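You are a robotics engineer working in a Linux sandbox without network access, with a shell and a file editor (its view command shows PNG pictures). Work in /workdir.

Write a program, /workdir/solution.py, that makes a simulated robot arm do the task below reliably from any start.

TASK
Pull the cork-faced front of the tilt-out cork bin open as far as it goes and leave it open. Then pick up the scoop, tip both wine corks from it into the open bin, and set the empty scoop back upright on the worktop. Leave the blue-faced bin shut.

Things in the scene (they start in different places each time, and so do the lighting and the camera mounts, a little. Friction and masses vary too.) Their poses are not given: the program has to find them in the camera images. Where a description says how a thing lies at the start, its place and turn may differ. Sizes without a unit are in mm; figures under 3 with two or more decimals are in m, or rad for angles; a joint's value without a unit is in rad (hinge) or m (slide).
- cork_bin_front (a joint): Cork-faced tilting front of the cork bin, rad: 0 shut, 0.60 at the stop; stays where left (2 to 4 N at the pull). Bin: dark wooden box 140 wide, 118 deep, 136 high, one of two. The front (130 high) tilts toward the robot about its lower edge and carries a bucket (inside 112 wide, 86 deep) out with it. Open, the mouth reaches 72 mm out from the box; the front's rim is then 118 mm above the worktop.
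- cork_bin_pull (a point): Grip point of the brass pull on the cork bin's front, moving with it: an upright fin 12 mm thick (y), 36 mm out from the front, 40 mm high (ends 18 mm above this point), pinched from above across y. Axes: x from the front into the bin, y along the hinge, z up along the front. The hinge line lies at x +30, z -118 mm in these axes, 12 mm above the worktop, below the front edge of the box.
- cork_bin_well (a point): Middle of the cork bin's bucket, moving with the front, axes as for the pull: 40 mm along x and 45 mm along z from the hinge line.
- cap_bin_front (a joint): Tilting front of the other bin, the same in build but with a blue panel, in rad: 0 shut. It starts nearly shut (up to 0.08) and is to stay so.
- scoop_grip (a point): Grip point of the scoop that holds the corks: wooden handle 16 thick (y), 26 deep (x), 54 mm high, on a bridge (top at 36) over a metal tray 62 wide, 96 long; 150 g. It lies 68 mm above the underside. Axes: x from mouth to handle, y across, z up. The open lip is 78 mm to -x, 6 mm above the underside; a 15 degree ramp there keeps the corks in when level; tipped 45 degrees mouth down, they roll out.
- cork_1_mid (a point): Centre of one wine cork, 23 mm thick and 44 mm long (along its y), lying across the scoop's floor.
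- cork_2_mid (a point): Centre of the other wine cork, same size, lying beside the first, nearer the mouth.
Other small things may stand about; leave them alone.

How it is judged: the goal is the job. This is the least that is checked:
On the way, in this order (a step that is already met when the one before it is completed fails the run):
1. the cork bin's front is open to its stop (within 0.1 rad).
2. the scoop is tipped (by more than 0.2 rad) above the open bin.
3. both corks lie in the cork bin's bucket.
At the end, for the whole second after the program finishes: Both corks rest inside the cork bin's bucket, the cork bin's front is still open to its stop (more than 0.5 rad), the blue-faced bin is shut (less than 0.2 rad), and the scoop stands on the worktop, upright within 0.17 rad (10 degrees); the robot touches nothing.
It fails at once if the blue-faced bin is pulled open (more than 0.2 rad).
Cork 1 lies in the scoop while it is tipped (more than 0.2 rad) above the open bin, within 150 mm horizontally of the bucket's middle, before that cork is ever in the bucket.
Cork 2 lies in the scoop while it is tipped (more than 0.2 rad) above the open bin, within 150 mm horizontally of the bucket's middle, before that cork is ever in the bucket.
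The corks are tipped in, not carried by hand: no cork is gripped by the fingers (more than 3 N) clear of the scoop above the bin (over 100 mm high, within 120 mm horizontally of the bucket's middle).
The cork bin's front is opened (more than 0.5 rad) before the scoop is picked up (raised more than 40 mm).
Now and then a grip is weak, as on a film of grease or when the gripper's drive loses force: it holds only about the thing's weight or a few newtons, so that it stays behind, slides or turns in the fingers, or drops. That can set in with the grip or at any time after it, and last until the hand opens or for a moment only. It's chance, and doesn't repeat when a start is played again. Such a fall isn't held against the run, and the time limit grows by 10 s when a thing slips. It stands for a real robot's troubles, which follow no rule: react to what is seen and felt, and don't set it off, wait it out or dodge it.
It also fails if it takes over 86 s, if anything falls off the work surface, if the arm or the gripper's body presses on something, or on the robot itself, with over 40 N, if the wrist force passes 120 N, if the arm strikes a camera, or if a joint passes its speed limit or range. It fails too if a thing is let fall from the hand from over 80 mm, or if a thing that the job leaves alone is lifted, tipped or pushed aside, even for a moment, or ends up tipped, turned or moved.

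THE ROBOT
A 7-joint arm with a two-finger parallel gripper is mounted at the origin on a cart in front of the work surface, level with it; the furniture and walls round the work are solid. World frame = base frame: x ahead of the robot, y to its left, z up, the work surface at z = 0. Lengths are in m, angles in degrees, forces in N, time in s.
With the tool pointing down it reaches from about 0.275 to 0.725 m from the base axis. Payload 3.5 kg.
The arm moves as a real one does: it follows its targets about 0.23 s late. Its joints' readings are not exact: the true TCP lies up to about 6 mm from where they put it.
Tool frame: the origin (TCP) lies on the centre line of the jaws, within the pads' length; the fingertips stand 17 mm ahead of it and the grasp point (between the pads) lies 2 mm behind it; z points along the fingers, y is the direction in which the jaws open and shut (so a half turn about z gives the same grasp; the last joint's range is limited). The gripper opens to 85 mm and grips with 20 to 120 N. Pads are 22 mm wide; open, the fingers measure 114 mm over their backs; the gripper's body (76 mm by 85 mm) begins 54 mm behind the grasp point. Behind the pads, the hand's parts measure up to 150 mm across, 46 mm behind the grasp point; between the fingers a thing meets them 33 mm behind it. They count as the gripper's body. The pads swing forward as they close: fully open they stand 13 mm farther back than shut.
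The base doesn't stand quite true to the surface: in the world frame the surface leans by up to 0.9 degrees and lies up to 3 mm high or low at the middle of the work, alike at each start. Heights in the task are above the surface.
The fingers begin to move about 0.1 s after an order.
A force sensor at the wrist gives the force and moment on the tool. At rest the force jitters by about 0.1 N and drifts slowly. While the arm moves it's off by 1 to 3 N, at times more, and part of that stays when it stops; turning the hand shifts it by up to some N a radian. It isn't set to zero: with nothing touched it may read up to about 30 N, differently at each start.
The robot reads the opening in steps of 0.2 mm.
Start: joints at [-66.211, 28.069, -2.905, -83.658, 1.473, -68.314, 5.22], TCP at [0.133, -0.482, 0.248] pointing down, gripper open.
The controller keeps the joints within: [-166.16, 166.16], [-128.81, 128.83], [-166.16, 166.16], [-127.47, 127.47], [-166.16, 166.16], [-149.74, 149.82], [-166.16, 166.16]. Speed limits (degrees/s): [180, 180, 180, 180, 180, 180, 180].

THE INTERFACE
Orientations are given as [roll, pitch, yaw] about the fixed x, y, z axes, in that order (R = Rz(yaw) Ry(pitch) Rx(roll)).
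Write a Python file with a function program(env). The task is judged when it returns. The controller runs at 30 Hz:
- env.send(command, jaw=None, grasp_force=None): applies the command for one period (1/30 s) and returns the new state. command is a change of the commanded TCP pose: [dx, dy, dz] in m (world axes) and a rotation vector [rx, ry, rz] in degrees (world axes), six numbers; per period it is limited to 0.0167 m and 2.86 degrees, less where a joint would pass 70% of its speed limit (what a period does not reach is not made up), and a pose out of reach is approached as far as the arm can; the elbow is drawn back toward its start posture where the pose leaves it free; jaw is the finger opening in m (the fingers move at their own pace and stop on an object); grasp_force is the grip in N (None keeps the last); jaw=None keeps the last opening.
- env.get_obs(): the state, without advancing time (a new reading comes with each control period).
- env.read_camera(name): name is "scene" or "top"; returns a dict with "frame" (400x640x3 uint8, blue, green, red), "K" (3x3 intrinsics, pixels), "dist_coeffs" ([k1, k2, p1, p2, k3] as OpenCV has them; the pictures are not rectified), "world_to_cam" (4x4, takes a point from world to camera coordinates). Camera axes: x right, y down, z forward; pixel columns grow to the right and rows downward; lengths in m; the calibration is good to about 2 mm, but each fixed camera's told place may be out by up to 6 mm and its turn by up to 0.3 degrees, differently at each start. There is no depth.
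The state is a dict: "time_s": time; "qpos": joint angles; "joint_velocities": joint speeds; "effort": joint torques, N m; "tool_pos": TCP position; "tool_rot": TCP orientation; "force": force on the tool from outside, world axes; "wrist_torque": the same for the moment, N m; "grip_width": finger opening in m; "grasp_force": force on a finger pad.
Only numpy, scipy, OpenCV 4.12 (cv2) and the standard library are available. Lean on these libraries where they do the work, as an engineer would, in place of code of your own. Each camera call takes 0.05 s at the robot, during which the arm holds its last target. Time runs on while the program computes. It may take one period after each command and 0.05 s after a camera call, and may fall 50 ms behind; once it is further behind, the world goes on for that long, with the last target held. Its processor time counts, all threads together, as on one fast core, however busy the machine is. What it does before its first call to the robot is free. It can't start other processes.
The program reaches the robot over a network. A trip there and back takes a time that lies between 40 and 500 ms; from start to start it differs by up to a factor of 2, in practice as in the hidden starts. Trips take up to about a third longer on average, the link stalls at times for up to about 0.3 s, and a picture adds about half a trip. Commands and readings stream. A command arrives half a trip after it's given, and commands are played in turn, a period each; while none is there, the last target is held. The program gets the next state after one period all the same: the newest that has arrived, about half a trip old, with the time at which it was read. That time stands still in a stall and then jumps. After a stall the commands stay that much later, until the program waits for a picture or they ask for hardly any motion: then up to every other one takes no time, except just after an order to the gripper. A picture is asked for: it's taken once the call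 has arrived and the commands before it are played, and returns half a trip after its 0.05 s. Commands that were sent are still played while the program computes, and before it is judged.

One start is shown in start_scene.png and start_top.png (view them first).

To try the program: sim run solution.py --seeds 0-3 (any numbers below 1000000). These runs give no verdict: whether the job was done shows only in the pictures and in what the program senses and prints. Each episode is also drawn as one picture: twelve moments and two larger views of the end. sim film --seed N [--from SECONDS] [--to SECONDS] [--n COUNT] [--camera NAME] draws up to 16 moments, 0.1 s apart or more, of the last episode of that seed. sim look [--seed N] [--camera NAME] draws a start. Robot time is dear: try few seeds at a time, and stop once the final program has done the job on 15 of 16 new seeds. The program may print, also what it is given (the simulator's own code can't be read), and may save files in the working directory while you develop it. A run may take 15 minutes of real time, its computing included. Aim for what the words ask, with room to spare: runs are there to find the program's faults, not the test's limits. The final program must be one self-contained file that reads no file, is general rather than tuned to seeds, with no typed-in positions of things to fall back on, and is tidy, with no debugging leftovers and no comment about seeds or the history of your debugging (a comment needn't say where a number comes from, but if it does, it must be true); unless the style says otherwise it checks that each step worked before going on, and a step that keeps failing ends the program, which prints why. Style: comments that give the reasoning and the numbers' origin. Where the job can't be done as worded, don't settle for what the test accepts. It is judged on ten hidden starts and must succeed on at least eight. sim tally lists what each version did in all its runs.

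View /workdir/start_scene.png

View /workdir/start_top.png

```bash
cd /workdir; ls -la; sim --help; sim run --help; sim look --help; sim film --help; nproc; python3 -V
```

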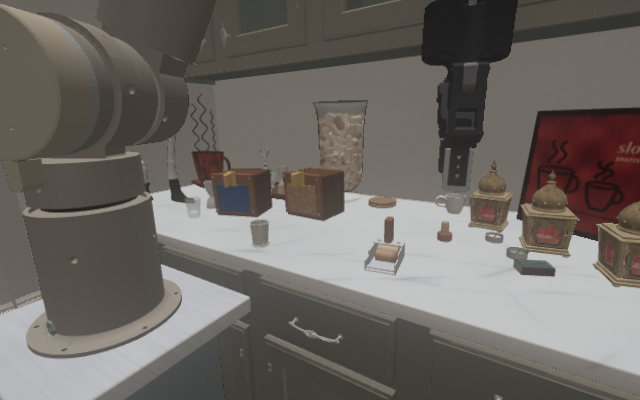

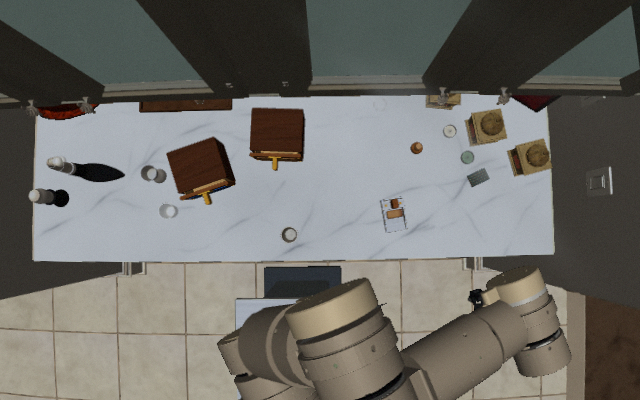

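```text
total 700
drwxr-xr-x  3 agent agent   4096 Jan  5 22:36 .
drwxr-xr-x 23 root  root    4096 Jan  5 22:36 ..
drwxr-xr-x  2 agent agent   4096 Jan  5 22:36 pics
-rw-r--r--  1 agent agent 304792 Jan  1  1970 start_scene.png
-rw-r--r--  1 agent agent 393830 Jan  1  1970 start_top.png
usage: sim [-h] {run,look,film,tally} ...

positional arguments:
  {run,look,film,tally}

options:
  -h, --help            show this help message and exit
usage: sim run [-h] [--seeds SEEDS] [--film] program

positional arguments:
  program

options:
  -h, --help     show this help message and exit
  --seeds SEEDS
  --film
usage: sim look [-h] [--seed SEED] [--camera CAMERA]

options:
  -h, --help       show this help message and exit
  --seed SEED
  --camera CAMERA
usage: sim film [-h] [--seed SEED] [--from START] [--to STOP] [--n N]
                [--camera CAMERA]

options:
  -h, --help       show this help message and exit
  --seed SEED
  --from START
  --to STOP
  --n N
  --camera CAMERA
4
Python 3.13.15
```

```bash
cd /workdir; mkdir -p d; cat > cap.py <<'E'
import numpy as np, pickle, time, os
def program(env):
    o=env.get_obs()
    d={'o':o}
    for n in ('scene','top'):
        d[n]=env.read_camera(n)
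    d['top2']=env.read_camera('top')
    print(o); print(env.get_obs()['time_s'])
    for n in ('scene','top'):
        print({k:np.round(v,4).tolist() for k,v in d[n].items() if k!='frame'})
    f='d/cap_%d.pkl'%time.time_ns()
    print(f)
    pickle.dump(d,open(f,'wb'))
E
time sim run cap.py --seeds 0-7; ls d pics
```

```text
seed 0: ran (1.87 s)
  peaks (forces smoothed over 0.04 s; joint_speed as a share of its limit): {'wrist_N': 0.06, 'joint_speed': 0.0}
  printed:
    {'time_s': 0.0, 'qpos': array([-66.21174474,  28.07186356,  -2.80779927, -83.66314868,
             1.53005425, -68.31355538,   5.2198109 ]), 'joint_velocities': array([-0.06977001, -0.08114853, -0.07255684,  0.02751003,  0.11797951,
            0.22295234, -0.00760823]), 'effort': array([-4.39840665e-02, -7.47334500e+01, -7.18886827e+00,  2.72157149e+01,
           -1.97131931e+00, -9.59238425e-03,  6.24390956e-03]), 'tool_pos': array([ 0.13441773, -0.48164268,  0.24801003]), 'tool_rot': array([-1.79900966e+02,  2.30786790e-02, -7.44748832e+01]), 'force': array([  9.26835058,  18.11113052, -30.35511149]), 'wrist_torque': array([ 0.60730047, -0.02788424,  0.16613134]), 'grasp_force': 0.0, 'grip_width': 0.085324}
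    0.525
    {'K': [[328.5326, 0.0, 317.3295], [0.0, 328.5326, 193.9773], [0.0, 0.0, 1.0]], 'dist_coeffs': [0.0221, 0.0, 0.0, 0.0, 0.0], 'world_to_cam': [[0.5524, -0.8327, -0.038, -0.3343], [-0.2092, -0.0943, -0.9733, 0.1875], [0.8069, 0.5456, -0.2263, 0.5632], [0.0, 0.0, 0.0, 1.0]]}
    {'K': [[485.5585, 0.0, 319.1894], [0.0, 485.5585, 188.4934], [0.0, 0.0, 1.0]], 'dist_coeffs': [-0.1364, 0.0, 0.0, 0.0, 0.0], 'world_to_cam': [[0.0027, -1.0, -0.002, -0.0776], [-0.9977, -0.0025, -0.068, 0.4778], [0.068, 0.0021, -0.9977, 1.3906], [0.0, 0.0, 0.0, 1.0]]}
    d/cap_1799188616731187347.pkl
seed 1: ran (2.08 s)
  peaks (forces smoothed over 0.04 s; joint_speed as a share of its limit): {'wrist_N': 0.06, 'joint_speed': 0.0}
  printed:
    {'time_s': 0.0, 'qpos': array([-66.21163546,  28.07196371,  -2.80795166, -83.66325745,
             1.53008512, -68.31326634,   5.21959491]), 'joint_velocities': array([-0.04748553, -0.02455393,  0.2181875 ,  0.15934393,  0.13710866,
            0.10727848,  0.03605113]), 'effort': array([-4.30864366e-02, -7.47267708e+01, -7.18565732e+00,  2.72236657e+01,
           -1.96536955e+00, -7.02709636e-03,  6.13933096e-03]), 'tool_pos': array([ 0.13441766, -0.4816431 ,  0.24800878]), 'tool_rot': array([-1.79901008e+02,  2.29900833e-02, -7.44747069e+01]), 'force': array([  2.77920055, -17.05385511,  -7.82175565]), 'wrist_torque': array([ 0.04533562, -0.02754222,  0.05349795]), 'grasp_force': 0.0, 'grip_width': 0.085324}
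    0.7167
    {'K': [[328.5326, 0.0, 317.3295], [0.0, 328.5326, 193.9773], [0.0, 0.0, 1.0]], 'dist_coeffs': [0.0221, 0.0, 0.0, 0.0, 0.0], 'world_to_cam': [[0.5557, -0.8313, -0.0105, -0.3346], [-0.1978, -0.12, -0.9729, 0.1834], [0.8075, 0.5427, -0.2311, 0.5406], [0.0, 0.0, 0.0, 1.0]]}
    {'K': [[485.5585, 0.0, 319.1894], [0.0, 485.5585, 188.4934], [0.0, 0.0, 1.0]], 'dist_coeffs': [-0.1364, 0.0, 0.0, 0.0, 0.0], 'world_to_cam': [[-0.0193, -0.9998, 0.0022, -0.0857], [-0.9989, 0.0192, -0.0435, 0.4449], [0.0434, -0.003, -0.9991, 1.397], [0.0, 0.0, 0.0, 1.0]]}
    d/cap_1799188616596003750.pkl
seed 2: ran (1.87 s)
  peaks (forces smoothed over 0.04 s; joint_speed as a share of its limit): {'wrist_N': 0.06, 'joint_speed': 0.0}
  printed:
    {'time_s': 0.0, 'qpos': array([-66.21148838,  28.07196745,  -2.80788138, -83.66315887,
             1.52996623, -68.31317868,   5.21966774]), 'joint_velocities': array([ 0.17761822,  0.03624849,  0.14497677, -0.08358825,  0.11829641,
            0.02952124, -0.01105552]), 'effort': array([-4.41045621e-02, -7.47329016e+01, -7.19563994e+00,  2.72156420e+01,
           -1.96948947e+00, -9.13907519e-03, -9.80721345e-04]), 'tool_pos': array([ 0.13441941, -0.48164423,  0.24800931]), 'tool_rot': array([-1.79901068e+02,  2.28031820e-02, -7.44745246e+01]), 'force': array([ -0.6903121 ,  -6.67289352, -25.99351359]), 'wrist_torque': array([ 0.12747434, -0.39066919,  0.09510035]), 'grasp_force': 0.0, 'grip_width': 0.085324}
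    0.5333
    {'K': [[328.5326, 0.0, 317.3295], [0.0, 328.5326, 193.9773], [0.0, 0.0, 1.0]], 'dist_coeffs': [0.0221, 0.0, 0.0, 0.0, 0.0], 'world_to_cam': [[0.555, -0.8318, -0.0034, -0.3411], [-0.2007, -0.1299, -0.971, 0.176], [0.8073, 0.5396, -0.239, 0.5696], [0.0, 0.0, 0.0, 1.0]]}
    {'K': [[485.5585, 0.0, 319.1894], [0.0, 485.5585, 188.4934], [0.0, 0.0, 1.0]], 'dist_coeffs': [-0.1364, 0.0, 0.0, 0.0, 0.0], 'world_to_cam': [[-0.0294, -0.9995, -0.0083, -0.0747], [-0.9974, 0.0299, -0.0651, 0.4645], [0.0653, 0.0064, -0.9978, 1.4175], [0.0, 0.0, 0.0, 1.0]]}
    d/cap_1799188617162191295.pkl
seed 3: ran (1.84 s)
  peaks (forces smoothed over 0.04 s; joint_speed as a share of its limit): {'wrist_N': 0.06, 'joint_speed': 0.0}
  printed:
    {'time_s': 0.0, 'qpos': array([-66.21159436,  28.07194778,  -2.80799052, -83.66317128,
             1.53023219, -68.31332392,   5.2197022 ]), 'joint_velocities': array([ 0.0980719 ,  0.06632479,  0.02357774, -0.04810668,  0.04446568,
           -0.10111867, -0.03092856]), 'effort': array([-3.73234143e-02, -7.47300493e+01, -7.19215280e+00,  2.72095422e+01,
           -1.96966312e+00, -5.26228911e-03,  7.53331244e-03]), 'tool_pos': array([ 0.13441856, -0.48164303,  0.24800926]), 'tool_rot': array([-1.79900884e+02,  2.29560481e-02, -7.44748596e+01]), 'force': array([ 8.4840957 , -0.15742953,  0.55144421]), 'wrist_torque': array([-0.00974211, -0.11379369,  0.06208982]), 'grasp_force': 0.0, 'grip_width': 0.085324}
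    0.5
    {'K': [[328.5326, 0.0, 317.3295], [0.0, 328.5326, 193.9773], [0.0, 0.0, 1.0]], 'dist_coeffs': [0.0221, 0.0, 0.0, 0.0, 0.0], 'world_to_cam': [[0.5793, -0.8148, 0.0198, -0.329], [-0.1752, -0.1482, -0.9733, 0.1798], [0.796, 0.5604, -0.2286, 0.5624], [0.0, 0.0, 0.0, 1.0]]}
    {'K': [[485.5585, 0.0, 319.1894], [0.0, 485.5585, 188.4934], [0.0, 0.0, 1.0]], 'dist_coeffs': [-0.1364, 0.0, 0.0, 0.0, 0.0], 'world_to_cam': [[-0.0125, -0.9999, -0.0067, -0.0836], [-0.9986, 0.0129, -0.0511, 0.4581], [0.0512, 0.0061, -0.9987, 1.418], [0.0, 0.0, 0.0, 1.0]]}
    d/cap_1799188616533212155.pkl
seed 4: ran (2.0 s)
  peaks (forces smoothed over 0.04 s; joint_speed as a share of its limit): {'wrist_N': 0.06, 'joint_speed': 0.0}
  printed:
    {'time_s': 0.0, 'qpos': array([-66.21160971,  28.07196831,  -2.80791224, -83.66308366,
             1.53010792, -68.31333137,   5.21946506]), 'joint_velocities': array([ 0.03856096, -0.08570805, -0.01631028,  0.06345053,  0.10291251,
           -0.03892197, -0.03132368]), 'effort': array([-4.17076086e-02, -7.47383071e+01, -7.19459360e+00,  2.72168669e+01,
           -1.97270158e+00, -3.46019856e-04, -2.59876120e-03]), 'tool_pos': array([ 0.13441874, -0.4816439 ,  0.24800959]), 'tool_rot': array([-1.79900957e+02,  2.28909246e-02, -7.44745208e+01]), 'force': array([-20.97515377,  -1.64214107,  -6.40915014]), 'wrist_torque': array([-0.08461766,  0.56894487,  0.1842699 ]), 'grasp_force': 0.0, 'grip_width': 0.085324}
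    0.6417
    {'K': [[328.5326, 0.0, 317.3295], [0.0, 328.5326, 193.9773], [0.0, 0.0, 1.0]], 'dist_coeffs': [0.0221, 0.0, 0.0, 0.0, 0.0], 'world_to_cam': [[0.5466, -0.8374, -0.0009, -0.3362], [-0.2223, -0.144, -0.9643, 0.1825], [0.8074, 0.5273, -0.2649, 0.5498], [0.0, 0.0, 0.0, 1.0]]}
    {'K': [[485.5585, 0.0, 319.1894], [0.0, 485.5585, 188.4934], [0.0, 0.0, 1.0]], 'dist_coeffs': [-0.1364, 0.0, 0.0, 0.0, 0.0], 'world_to_cam': [[-0.0324, -0.9995, 0.0017, -0.0807], [-0.9969, 0.0322, -0.0714, 0.4865], [0.0713, -0.004, -0.9974, 1.3804], [0.0, 0.0, 0.0, 1.0]]}
    d/cap_1799188620558973105.pkl
seed 5: ran (1.92 s)
  peaks (forces smoothed over 0.04 s; joint_speed as a share of its limit): {'wrist_N': 0.06, 'joint_speed': 0.0}
  printed:
    {'time_s': 0.0, 'qpos': array([-66.21158613,  28.07185244,  -2.80794065, -83.66333793,
             1.53012867, -68.31346868,   5.21943197]), 'joint_velocities': array([ 0.0078757 , -0.15311994,  0.09999231,  0.02513443,  0.11163797,
           -0.20059662, -0.11967834]), 'effort': array([-3.89217232e-02, -7.47399293e+01, -7.18847199e+00,  2.72064678e+01,
           -1.97390686e+00, -1.07978483e-02,  8.96959768e-03]), 'tool_pos': array([ 0.13441779, -0.4816413 ,  0.24800924]), 'tool_rot': array([-1.79900973e+02,  2.31656839e-02, -7.44745025e+01]), 'force': array([  4.2681166 , -21.34731825,  -4.12932723]), 'wrist_torque': array([-1.4400897 , -0.15305821, -0.67656477]), 'grasp_force': 0.0, 'grip_width': 0.085324}
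    0.5667
    {'K': [[328.5326, 0.0, 317.3295], [0.0, 328.5326, 193.9773], [0.0, 0.0, 1.0]], 'dist_coeffs': [0.0221, 0.0, 0.0, 0.0, 0.0], 'world_to_cam': [[0.5437, -0.839, -0.0193, -0.3246], [-0.1806, -0.0945, -0.979, 0.2018], [0.8196, 0.5358, -0.2029, 0.535], [0.0, 0.0, 0.0, 1.0]]}
    {'K': [[485.5585, 0.0, 319.1894], [0.0, 485.5585, 188.4934], [0.0, 0.0, 1.0]], 'dist_coeffs': [-0.1364, 0.0, 0.0, 0.0, 0.0], 'world_to_cam': [[-0.0203, -0.9998, -0.0012, -0.0824], [-0.9968, 0.0203, -0.0776, 0.4703], [0.0777, -0.0004, -0.997, 1.4111], [0.0, 0.0, 0.0, 1.0]]}
    d/cap_1799188620300655970.pkl
seed 6: ran (1.99 s)
  peaks (forces smoothed over 0.04 s; joint_speed as a share of its limit): {'wrist_N': 0.06, 'joint_speed': 0.0}
  printed:
    {'time_s': 0.0, 'qpos': array([-66.21175456,  28.07183449,  -2.8079446 , -83.66321816,
             1.52992992, -68.31319754,   5.21962103]), 'joint_velocities': array([ 0.09266783, -0.09763792,  0.00502118,  0.07472256,  0.07548233,
           -0.04823242, -0.01689197]), 'effort': array([-3.60433070e-02, -7.47271169e+01, -7.18858322e+00,  2.72169131e+01,
           -1.97685823e+00, -5.71539676e-03,  1.47603079e-03]), 'tool_pos': array([ 0.13441629, -0.48164464,  0.24801029]), 'tool_rot': array([-1.79901119e+02,  2.27419202e-02, -7.44747877e+01]), 'force': array([-9.57676524, 24.00701469,  2.69700133]), 'wrist_torque': array([ 0.74633581,  0.37191046, -0.65950001]), 'grasp_force': 0.0, 'grip_width': 0.085324}
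    0.6333
    {'K': [[328.5326, 0.0, 317.3295], [0.0, 328.5326, 193.9773], [0.0, 0.0, 1.0]], 'dist_coeffs': [0.0221, 0.0, 0.0, 0.0, 0.0], 'world_to_cam': [[0.5503, -0.8345, -0.0271, -0.3244], [-0.2103, -0.1072, -0.9717, 0.2116], [0.8081, 0.5404, -0.2345, 0.5393], [0.0, 0.0, 0.0, 1.0]]}
    {'K': [[485.5585, 0.0, 319.1894], [0.0, 485.5585, 188.4934], [0.0, 0.0, 1.0]], 'dist_coeffs': [-0.1364, 0.0, 0.0, 0.0, 0.0], 'world_to_cam': [[0.0248, -0.9997, -0.0065, -0.1089], [-0.9977, -0.0243, -0.0629, 0.4525], [0.0627, 0.0081, -0.998, 1.4154], [0.0, 0.0, 0.0, 1.0]]}
    d/cap_1799188620547295547.pkl
seed 7: ran (2.13 s)
  peaks (forces smoothed over 0.04 s; joint_speed as a share of its limit): {'wrist_N': 0.06, 'joint_speed': 0.0}
  printed:
    {'time_s': 0.0, 'qpos': array([-66.21171451,  28.07197203,  -2.80796788, -83.66337989,
             1.5301088 , -68.31343329,   5.21961529]), 'joint_velocities': array([ 0.08952006, -0.00465863,  0.17870942, -0.05982664,  0.10062198,
            0.05122331, -0.08839081]), 'effort': array([-3.02789726e-02, -7.47375330e+01, -7.19969179e+00,  2.72230940e+01,
           -1.97319267e+00, -1.67732249e-02,  6.73481799e-03]), 'tool_pos': array([ 0.13441623, -0.48164136,  0.24800805]), 'tool_rot': array([-1.79901022e+02,  2.32873193e-02, -7.44748319e+01]), 'force': array([  5.0268132 , -16.8781741 ,   1.90431418]), 'wrist_torque': array([-0.40945372, -0.13232334, -0.13829605]), 'grasp_force': 0.0, 'grip_width': 0.085324}
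    0.75
    {'K': [[328.5326, 0.0, 317.3295], [0.0, 328.5326, 193.9773], [0.0, 0.0, 1.0]], 'dist_coeffs': [0.0221, 0.0, 0.0, 0.0, 0.0], 'world_to_cam': [[0.5314, -0.8469, -0.021, -0.3396], [-0.1765, -0.0865, -0.9805, 0.1983], [0.8285, 0.5247, -0.1954, 0.5543], [0.0, 0.0, 0.0, 1.0]]}
    {'K': [[485.5585, 0.0, 319.1894], [0.0, 485.5585, 188.4934], [0.0, 0.0, 1.0]], 'dist_coeffs': [-0.1364, 0.0, 0.0, 0.0, 0.0], 'world_to_cam': [[-0.0144, -0.9996, 0.025, -0.1095], [-0.9987, 0.0132, -0.0485, 0.4517], [0.0481, -0.0256, -0.9985, 1.3882], [0.0, 0.0, 0.0, 1.0]]}
    d/cap_1799188621111530270.pkl
8 run
d:
cap_1799188616533212155.pkl
cap_1799188616596003750.pkl
cap_1799188616731187347.pkl
cap_1799188617162191295.pkl
cap_1799188620300655970.pkl
cap_1799188620547295547.pkl
cap_1799188620558973105.pkl
cap_1799188621111530270.pkl

pics:

real	0m9.448s
user	0m0.016s
sys	0m0.004s
```

```bash
cd /workdir/d; i=0; for f in 616731187347 616596003750 617162191295 616533212155 620558973105 620300655970 620547295547 621111530270; do mv cap_1799188$f.pkl s$i.pkl; i=$((i+1)); done; cd ..
cat > m.py <<'E'
import pickle,cv2,numpy as np
D=[pickle.load(open(f'd/s{i}.pkl','rb')) for i in range(8)]
def grid(ims,n): return np.vstack([np.hstack(ims[i:i+n]) for i in range(0,len(ims),n)])
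cv2.imwrite('a.png',grid([cv2.resize(d['top']['frame'][80:280,110:510],None,fx=2,fy=2,interpolation=cv2.INTER_CUBIC) for d in D],2))
cv2.imwrite('b.png',grid([cv2.resize(d['scene']['frame'][130:330,150:550],None,fx=2,fy=2,interpolation=cv2.INTER_CUBIC) for d in D],2))
print(np.std(D[0]['top']['frame'].astype(float)-D[0]['top2']['frame']))
E
python3 m.py
```

View /workdir/a.png

View /workdir/b.png

```text
2.838193150669549
```

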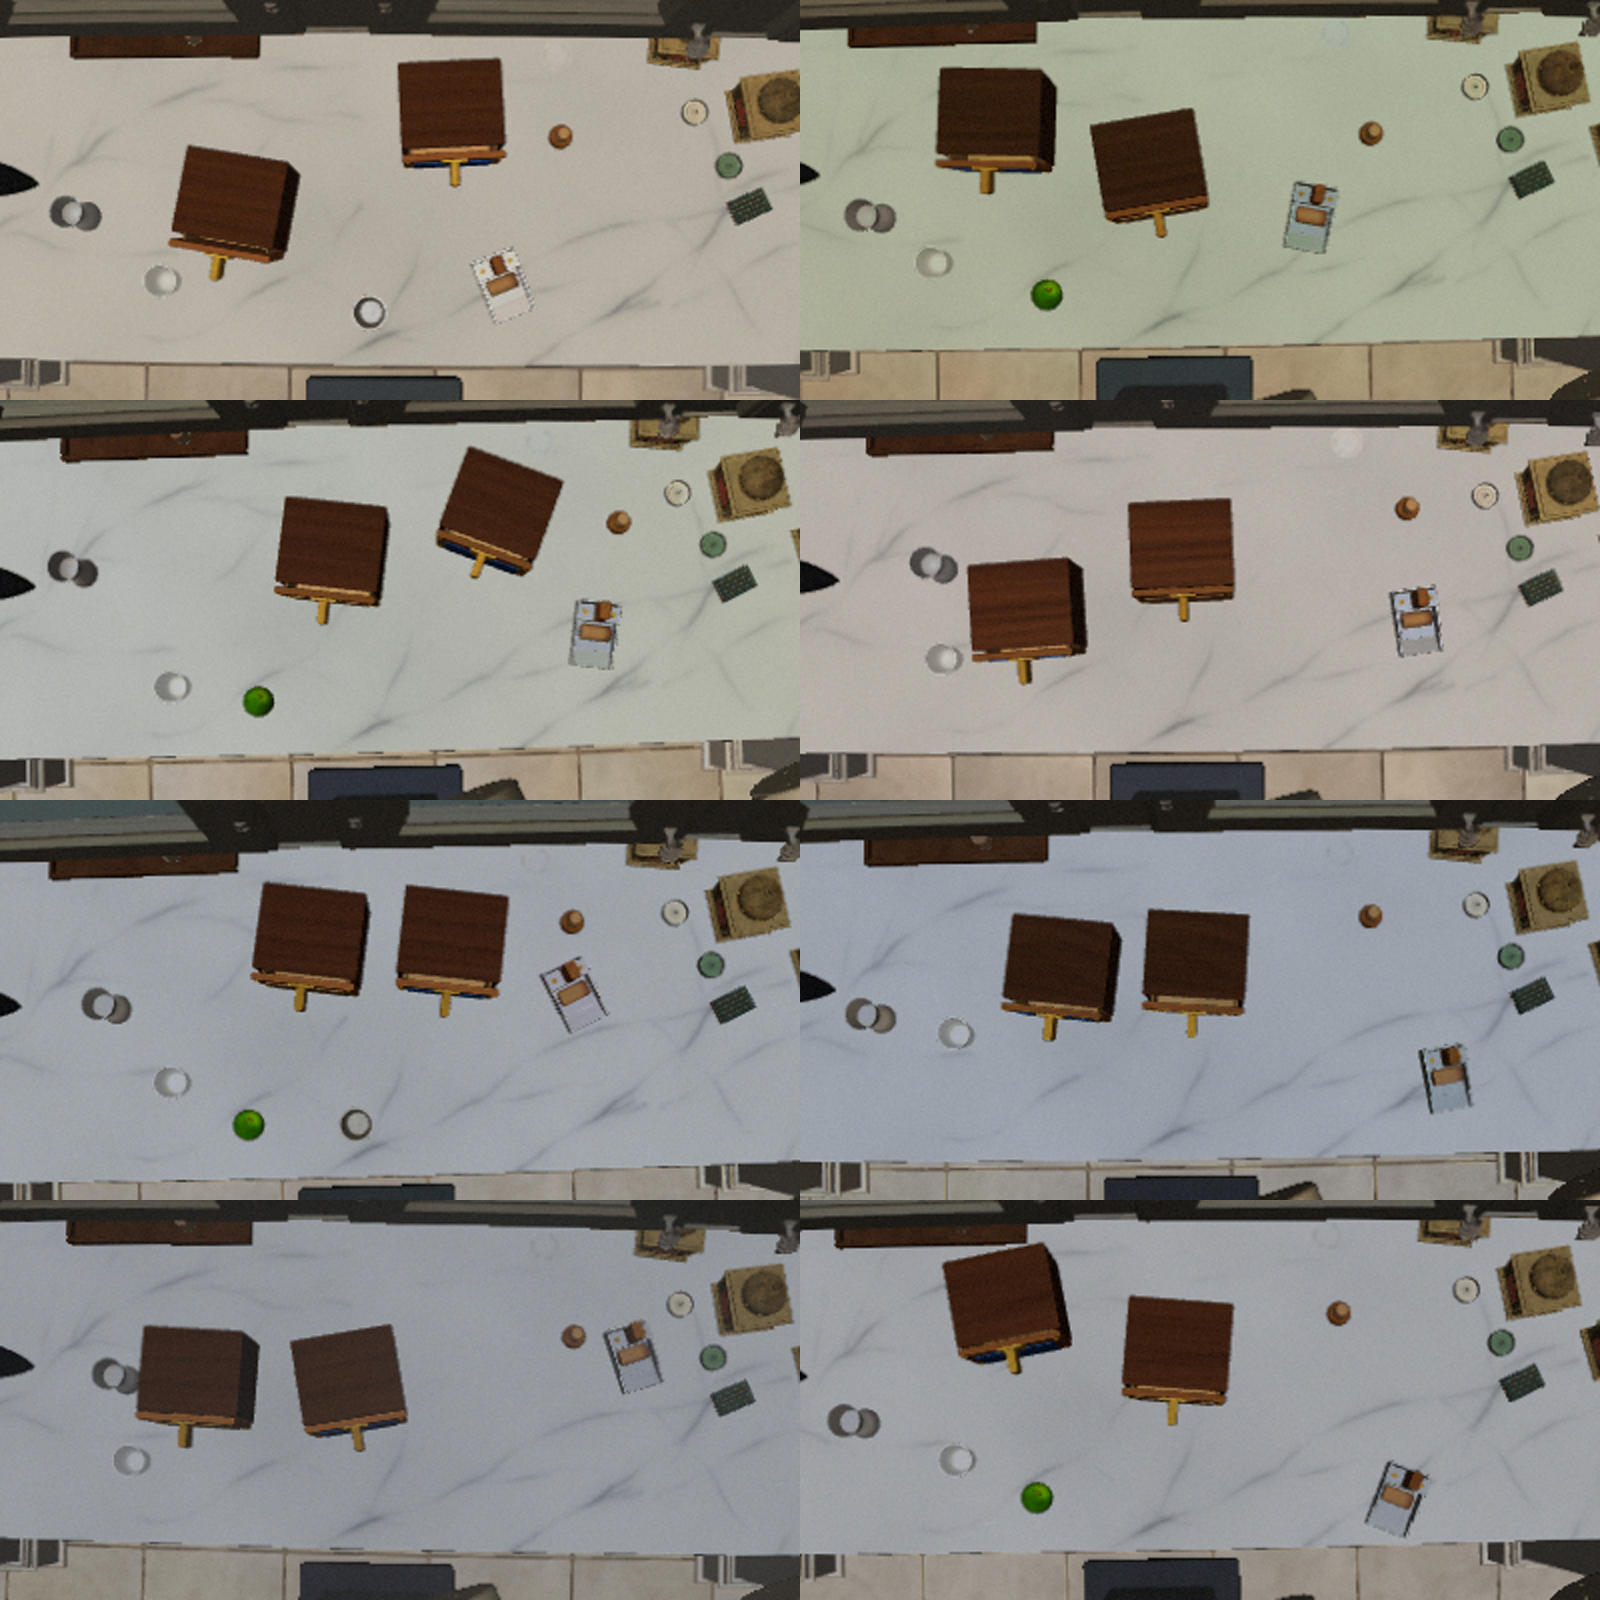

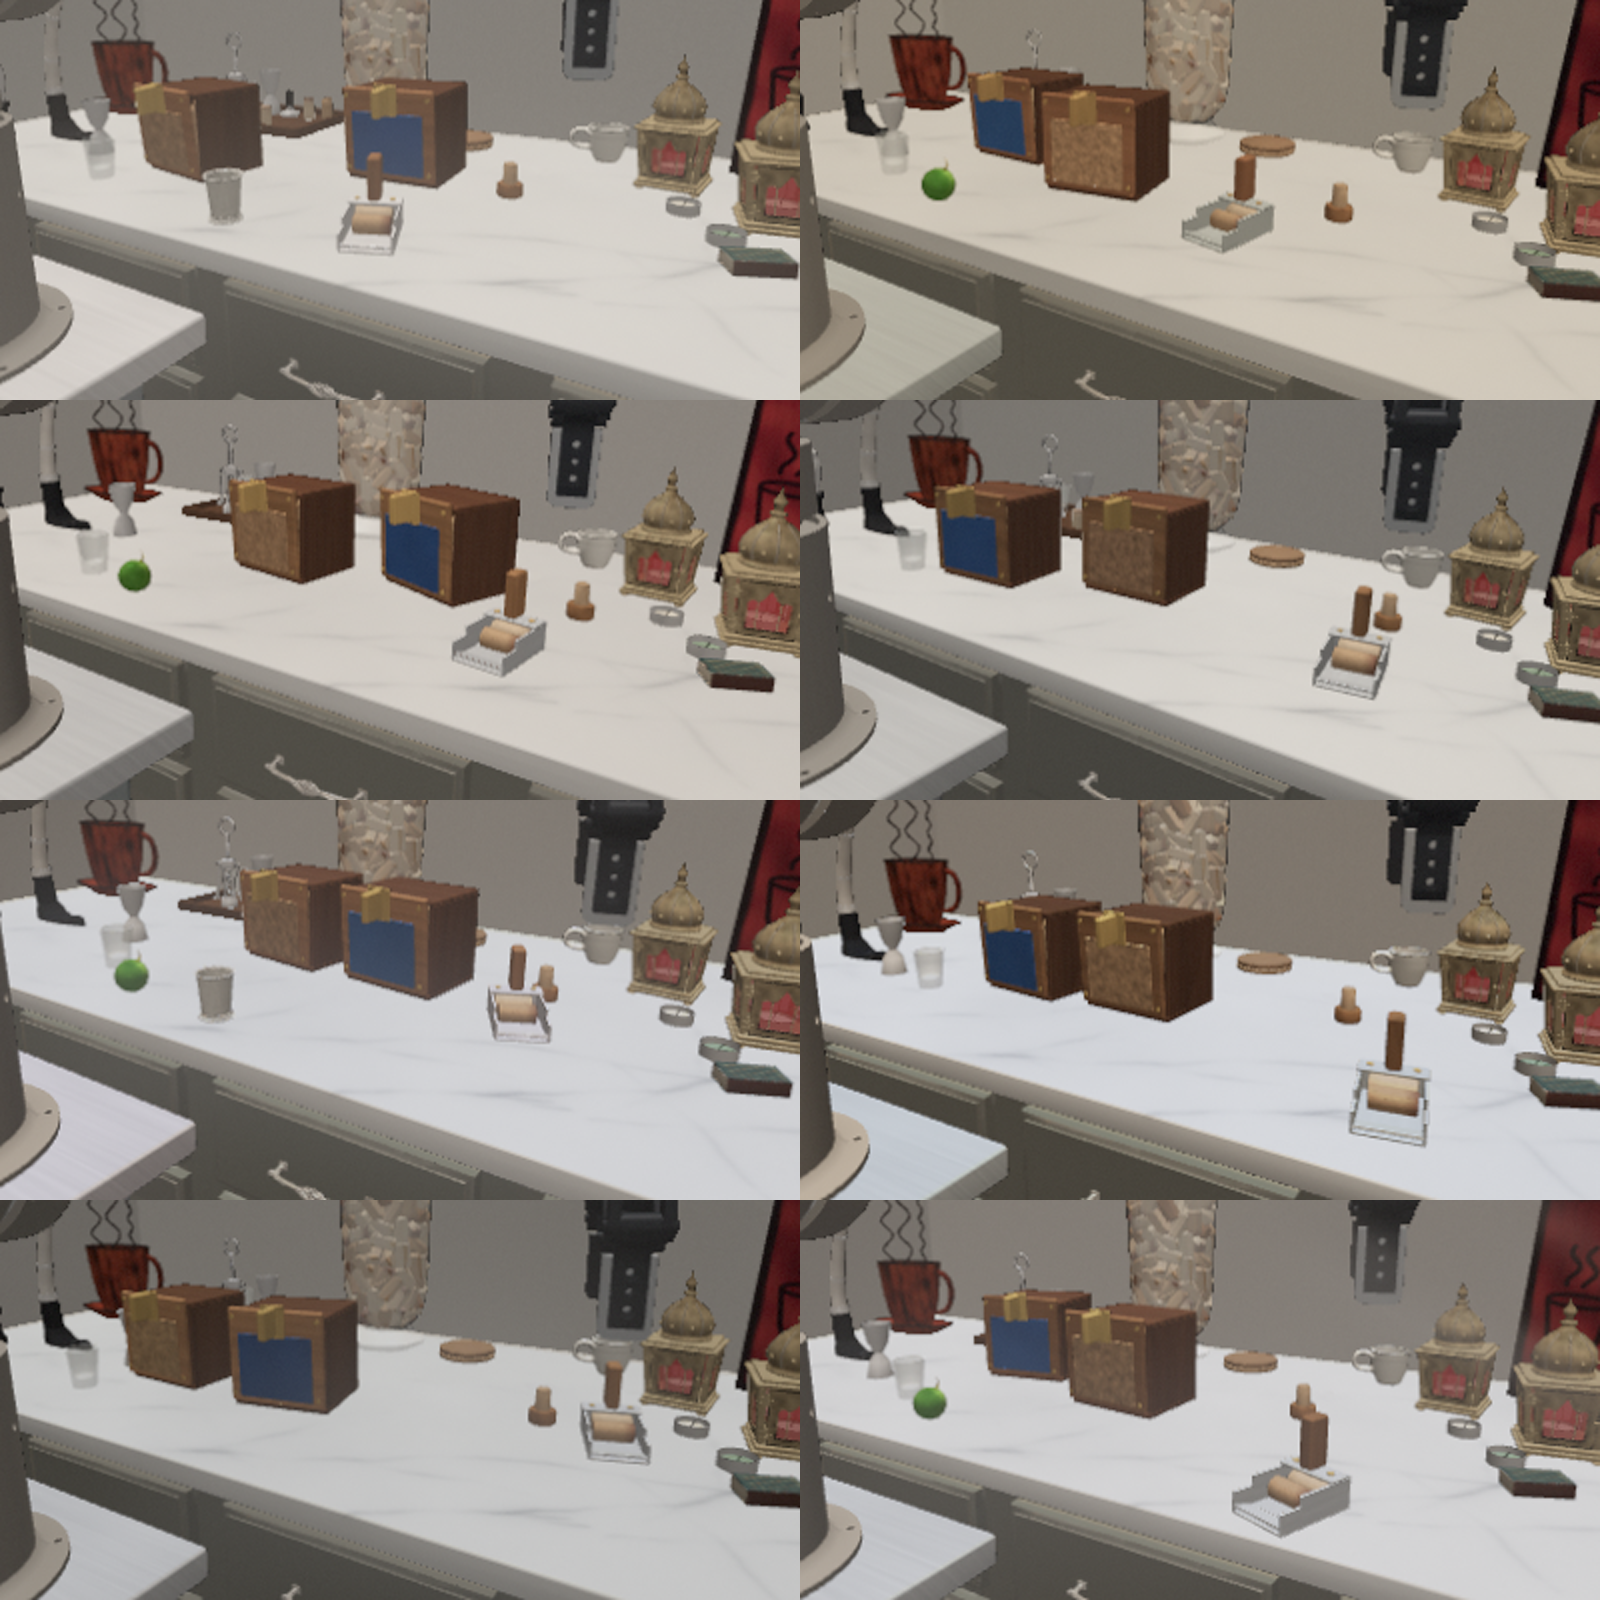

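```bash
cd /workdir; cat > u.py <<'E'
import pickle,cv2,numpy as np
def load(i): return pickle.load(open(f'd/s{i}.pkl','rb'))
def grid(ims,n):
    while len(ims)%n: ims=ims+[np.zeros_like(ims[0])]
    return np.vstack([np.hstack(ims[i:i+n]) for i in range(0,len(ims),n)])
def crop(im,u,v,r,s): 
    return cv2.resize(cv2.getRectSubPix(im,(2*r+1,2*r+1),(int(u),int(v))),None,fx=s,fy=s,interpolation=cv2.INTER_CUBIC)
def back(c,u,v,z):
    n=cv2.undistortPoints(np.array([[[u,v]]],float),c['K'],np.array(c['dist_coeffs']))[0,0]
    T=np.linalg.inv(c['world_to_cam']); d=T[:3,:3]@[n[0],n[1],1]; o=T[:3,3]
    return o+d*(z-o[2])/d[2]
E
cat > m.py <<'E'
from u import *
D=[load(i) for i in range(8)]
def t(i,x,y,r,s): return crop(D[i]['top']['frame'],110+(x%800)/2,80+(y%400)/2,r,s)
def s(i,x,y,r,s): return crop(D[i]['scene']['frame'],150+(x%800)/2,130+(y%400)/2,r,s)
ims=[t(0,503,285,24,10),t(3,1415,620,24,10),t(7,1398,1498,24,10),s(7,1290,1475,34,7.1),s(5,1390,1080,34,7.1),s(2,500,620,34,7.1),t(5,1195,970,34,7.1),s(5,1145,960,34,7.1),s(0,405,130,34,7.1)]
cv2.imwrite('a.png',grid(ims,3))
for n in ('scene','top'): print(np.linalg.inv(D[0][n]['world_to_cam'])[:3,3])
for i,x,y in [(0,217,266),(0,455,172),(1,987,180),(2,480,565),(3,1024,670),(6,185,1435),(7,1013,1360)]: print(back(D[i]['top'],110+(x%800)/2,80+(y%400)/2,.148))
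for i,x,y in [(0,498,264),(4,573,968),(5,1453,1055),(6,638,1330),(7,1415,1480)]: print(back(D[i]['top'],110+(x%800)/2,80+(y%400)/2,.09))
print(back(D[0]['top'],320,262,0),back(D[0]['top'],320,98,0))
E
python3 m.py
```

View /workdir/a.png

```text
[-0.23055823 -0.56792532  0.29725775]
[ 0.382367   -0.07937501  1.41969093]
[0.40365443 0.18836006 0.148     ]
[ 0.52854126 -0.12473112  0.148     ]
[0.49181911 0.21015818 0.148     ]
[ 0.52084841 -0.17412067  0.148     ]
[0.38233742 0.17053716 0.148     ]
[0.41470575 0.21431222 0.148     ]
[0.52181353 0.15535247 0.148     ]
[ 0.40872411 -0.18573084  0.09      ]
[ 0.53905865 -0.31077769  0.09      ]
[ 0.40270004 -0.42034553  0.09      ]
[ 0.58073544 -0.4050804   0.09      ]
[ 0.35624197 -0.38254781  0.09      ]
[ 0.26473236 -0.0792671   0.        ] [ 0.74965816 -0.07802654  0.        ]
```

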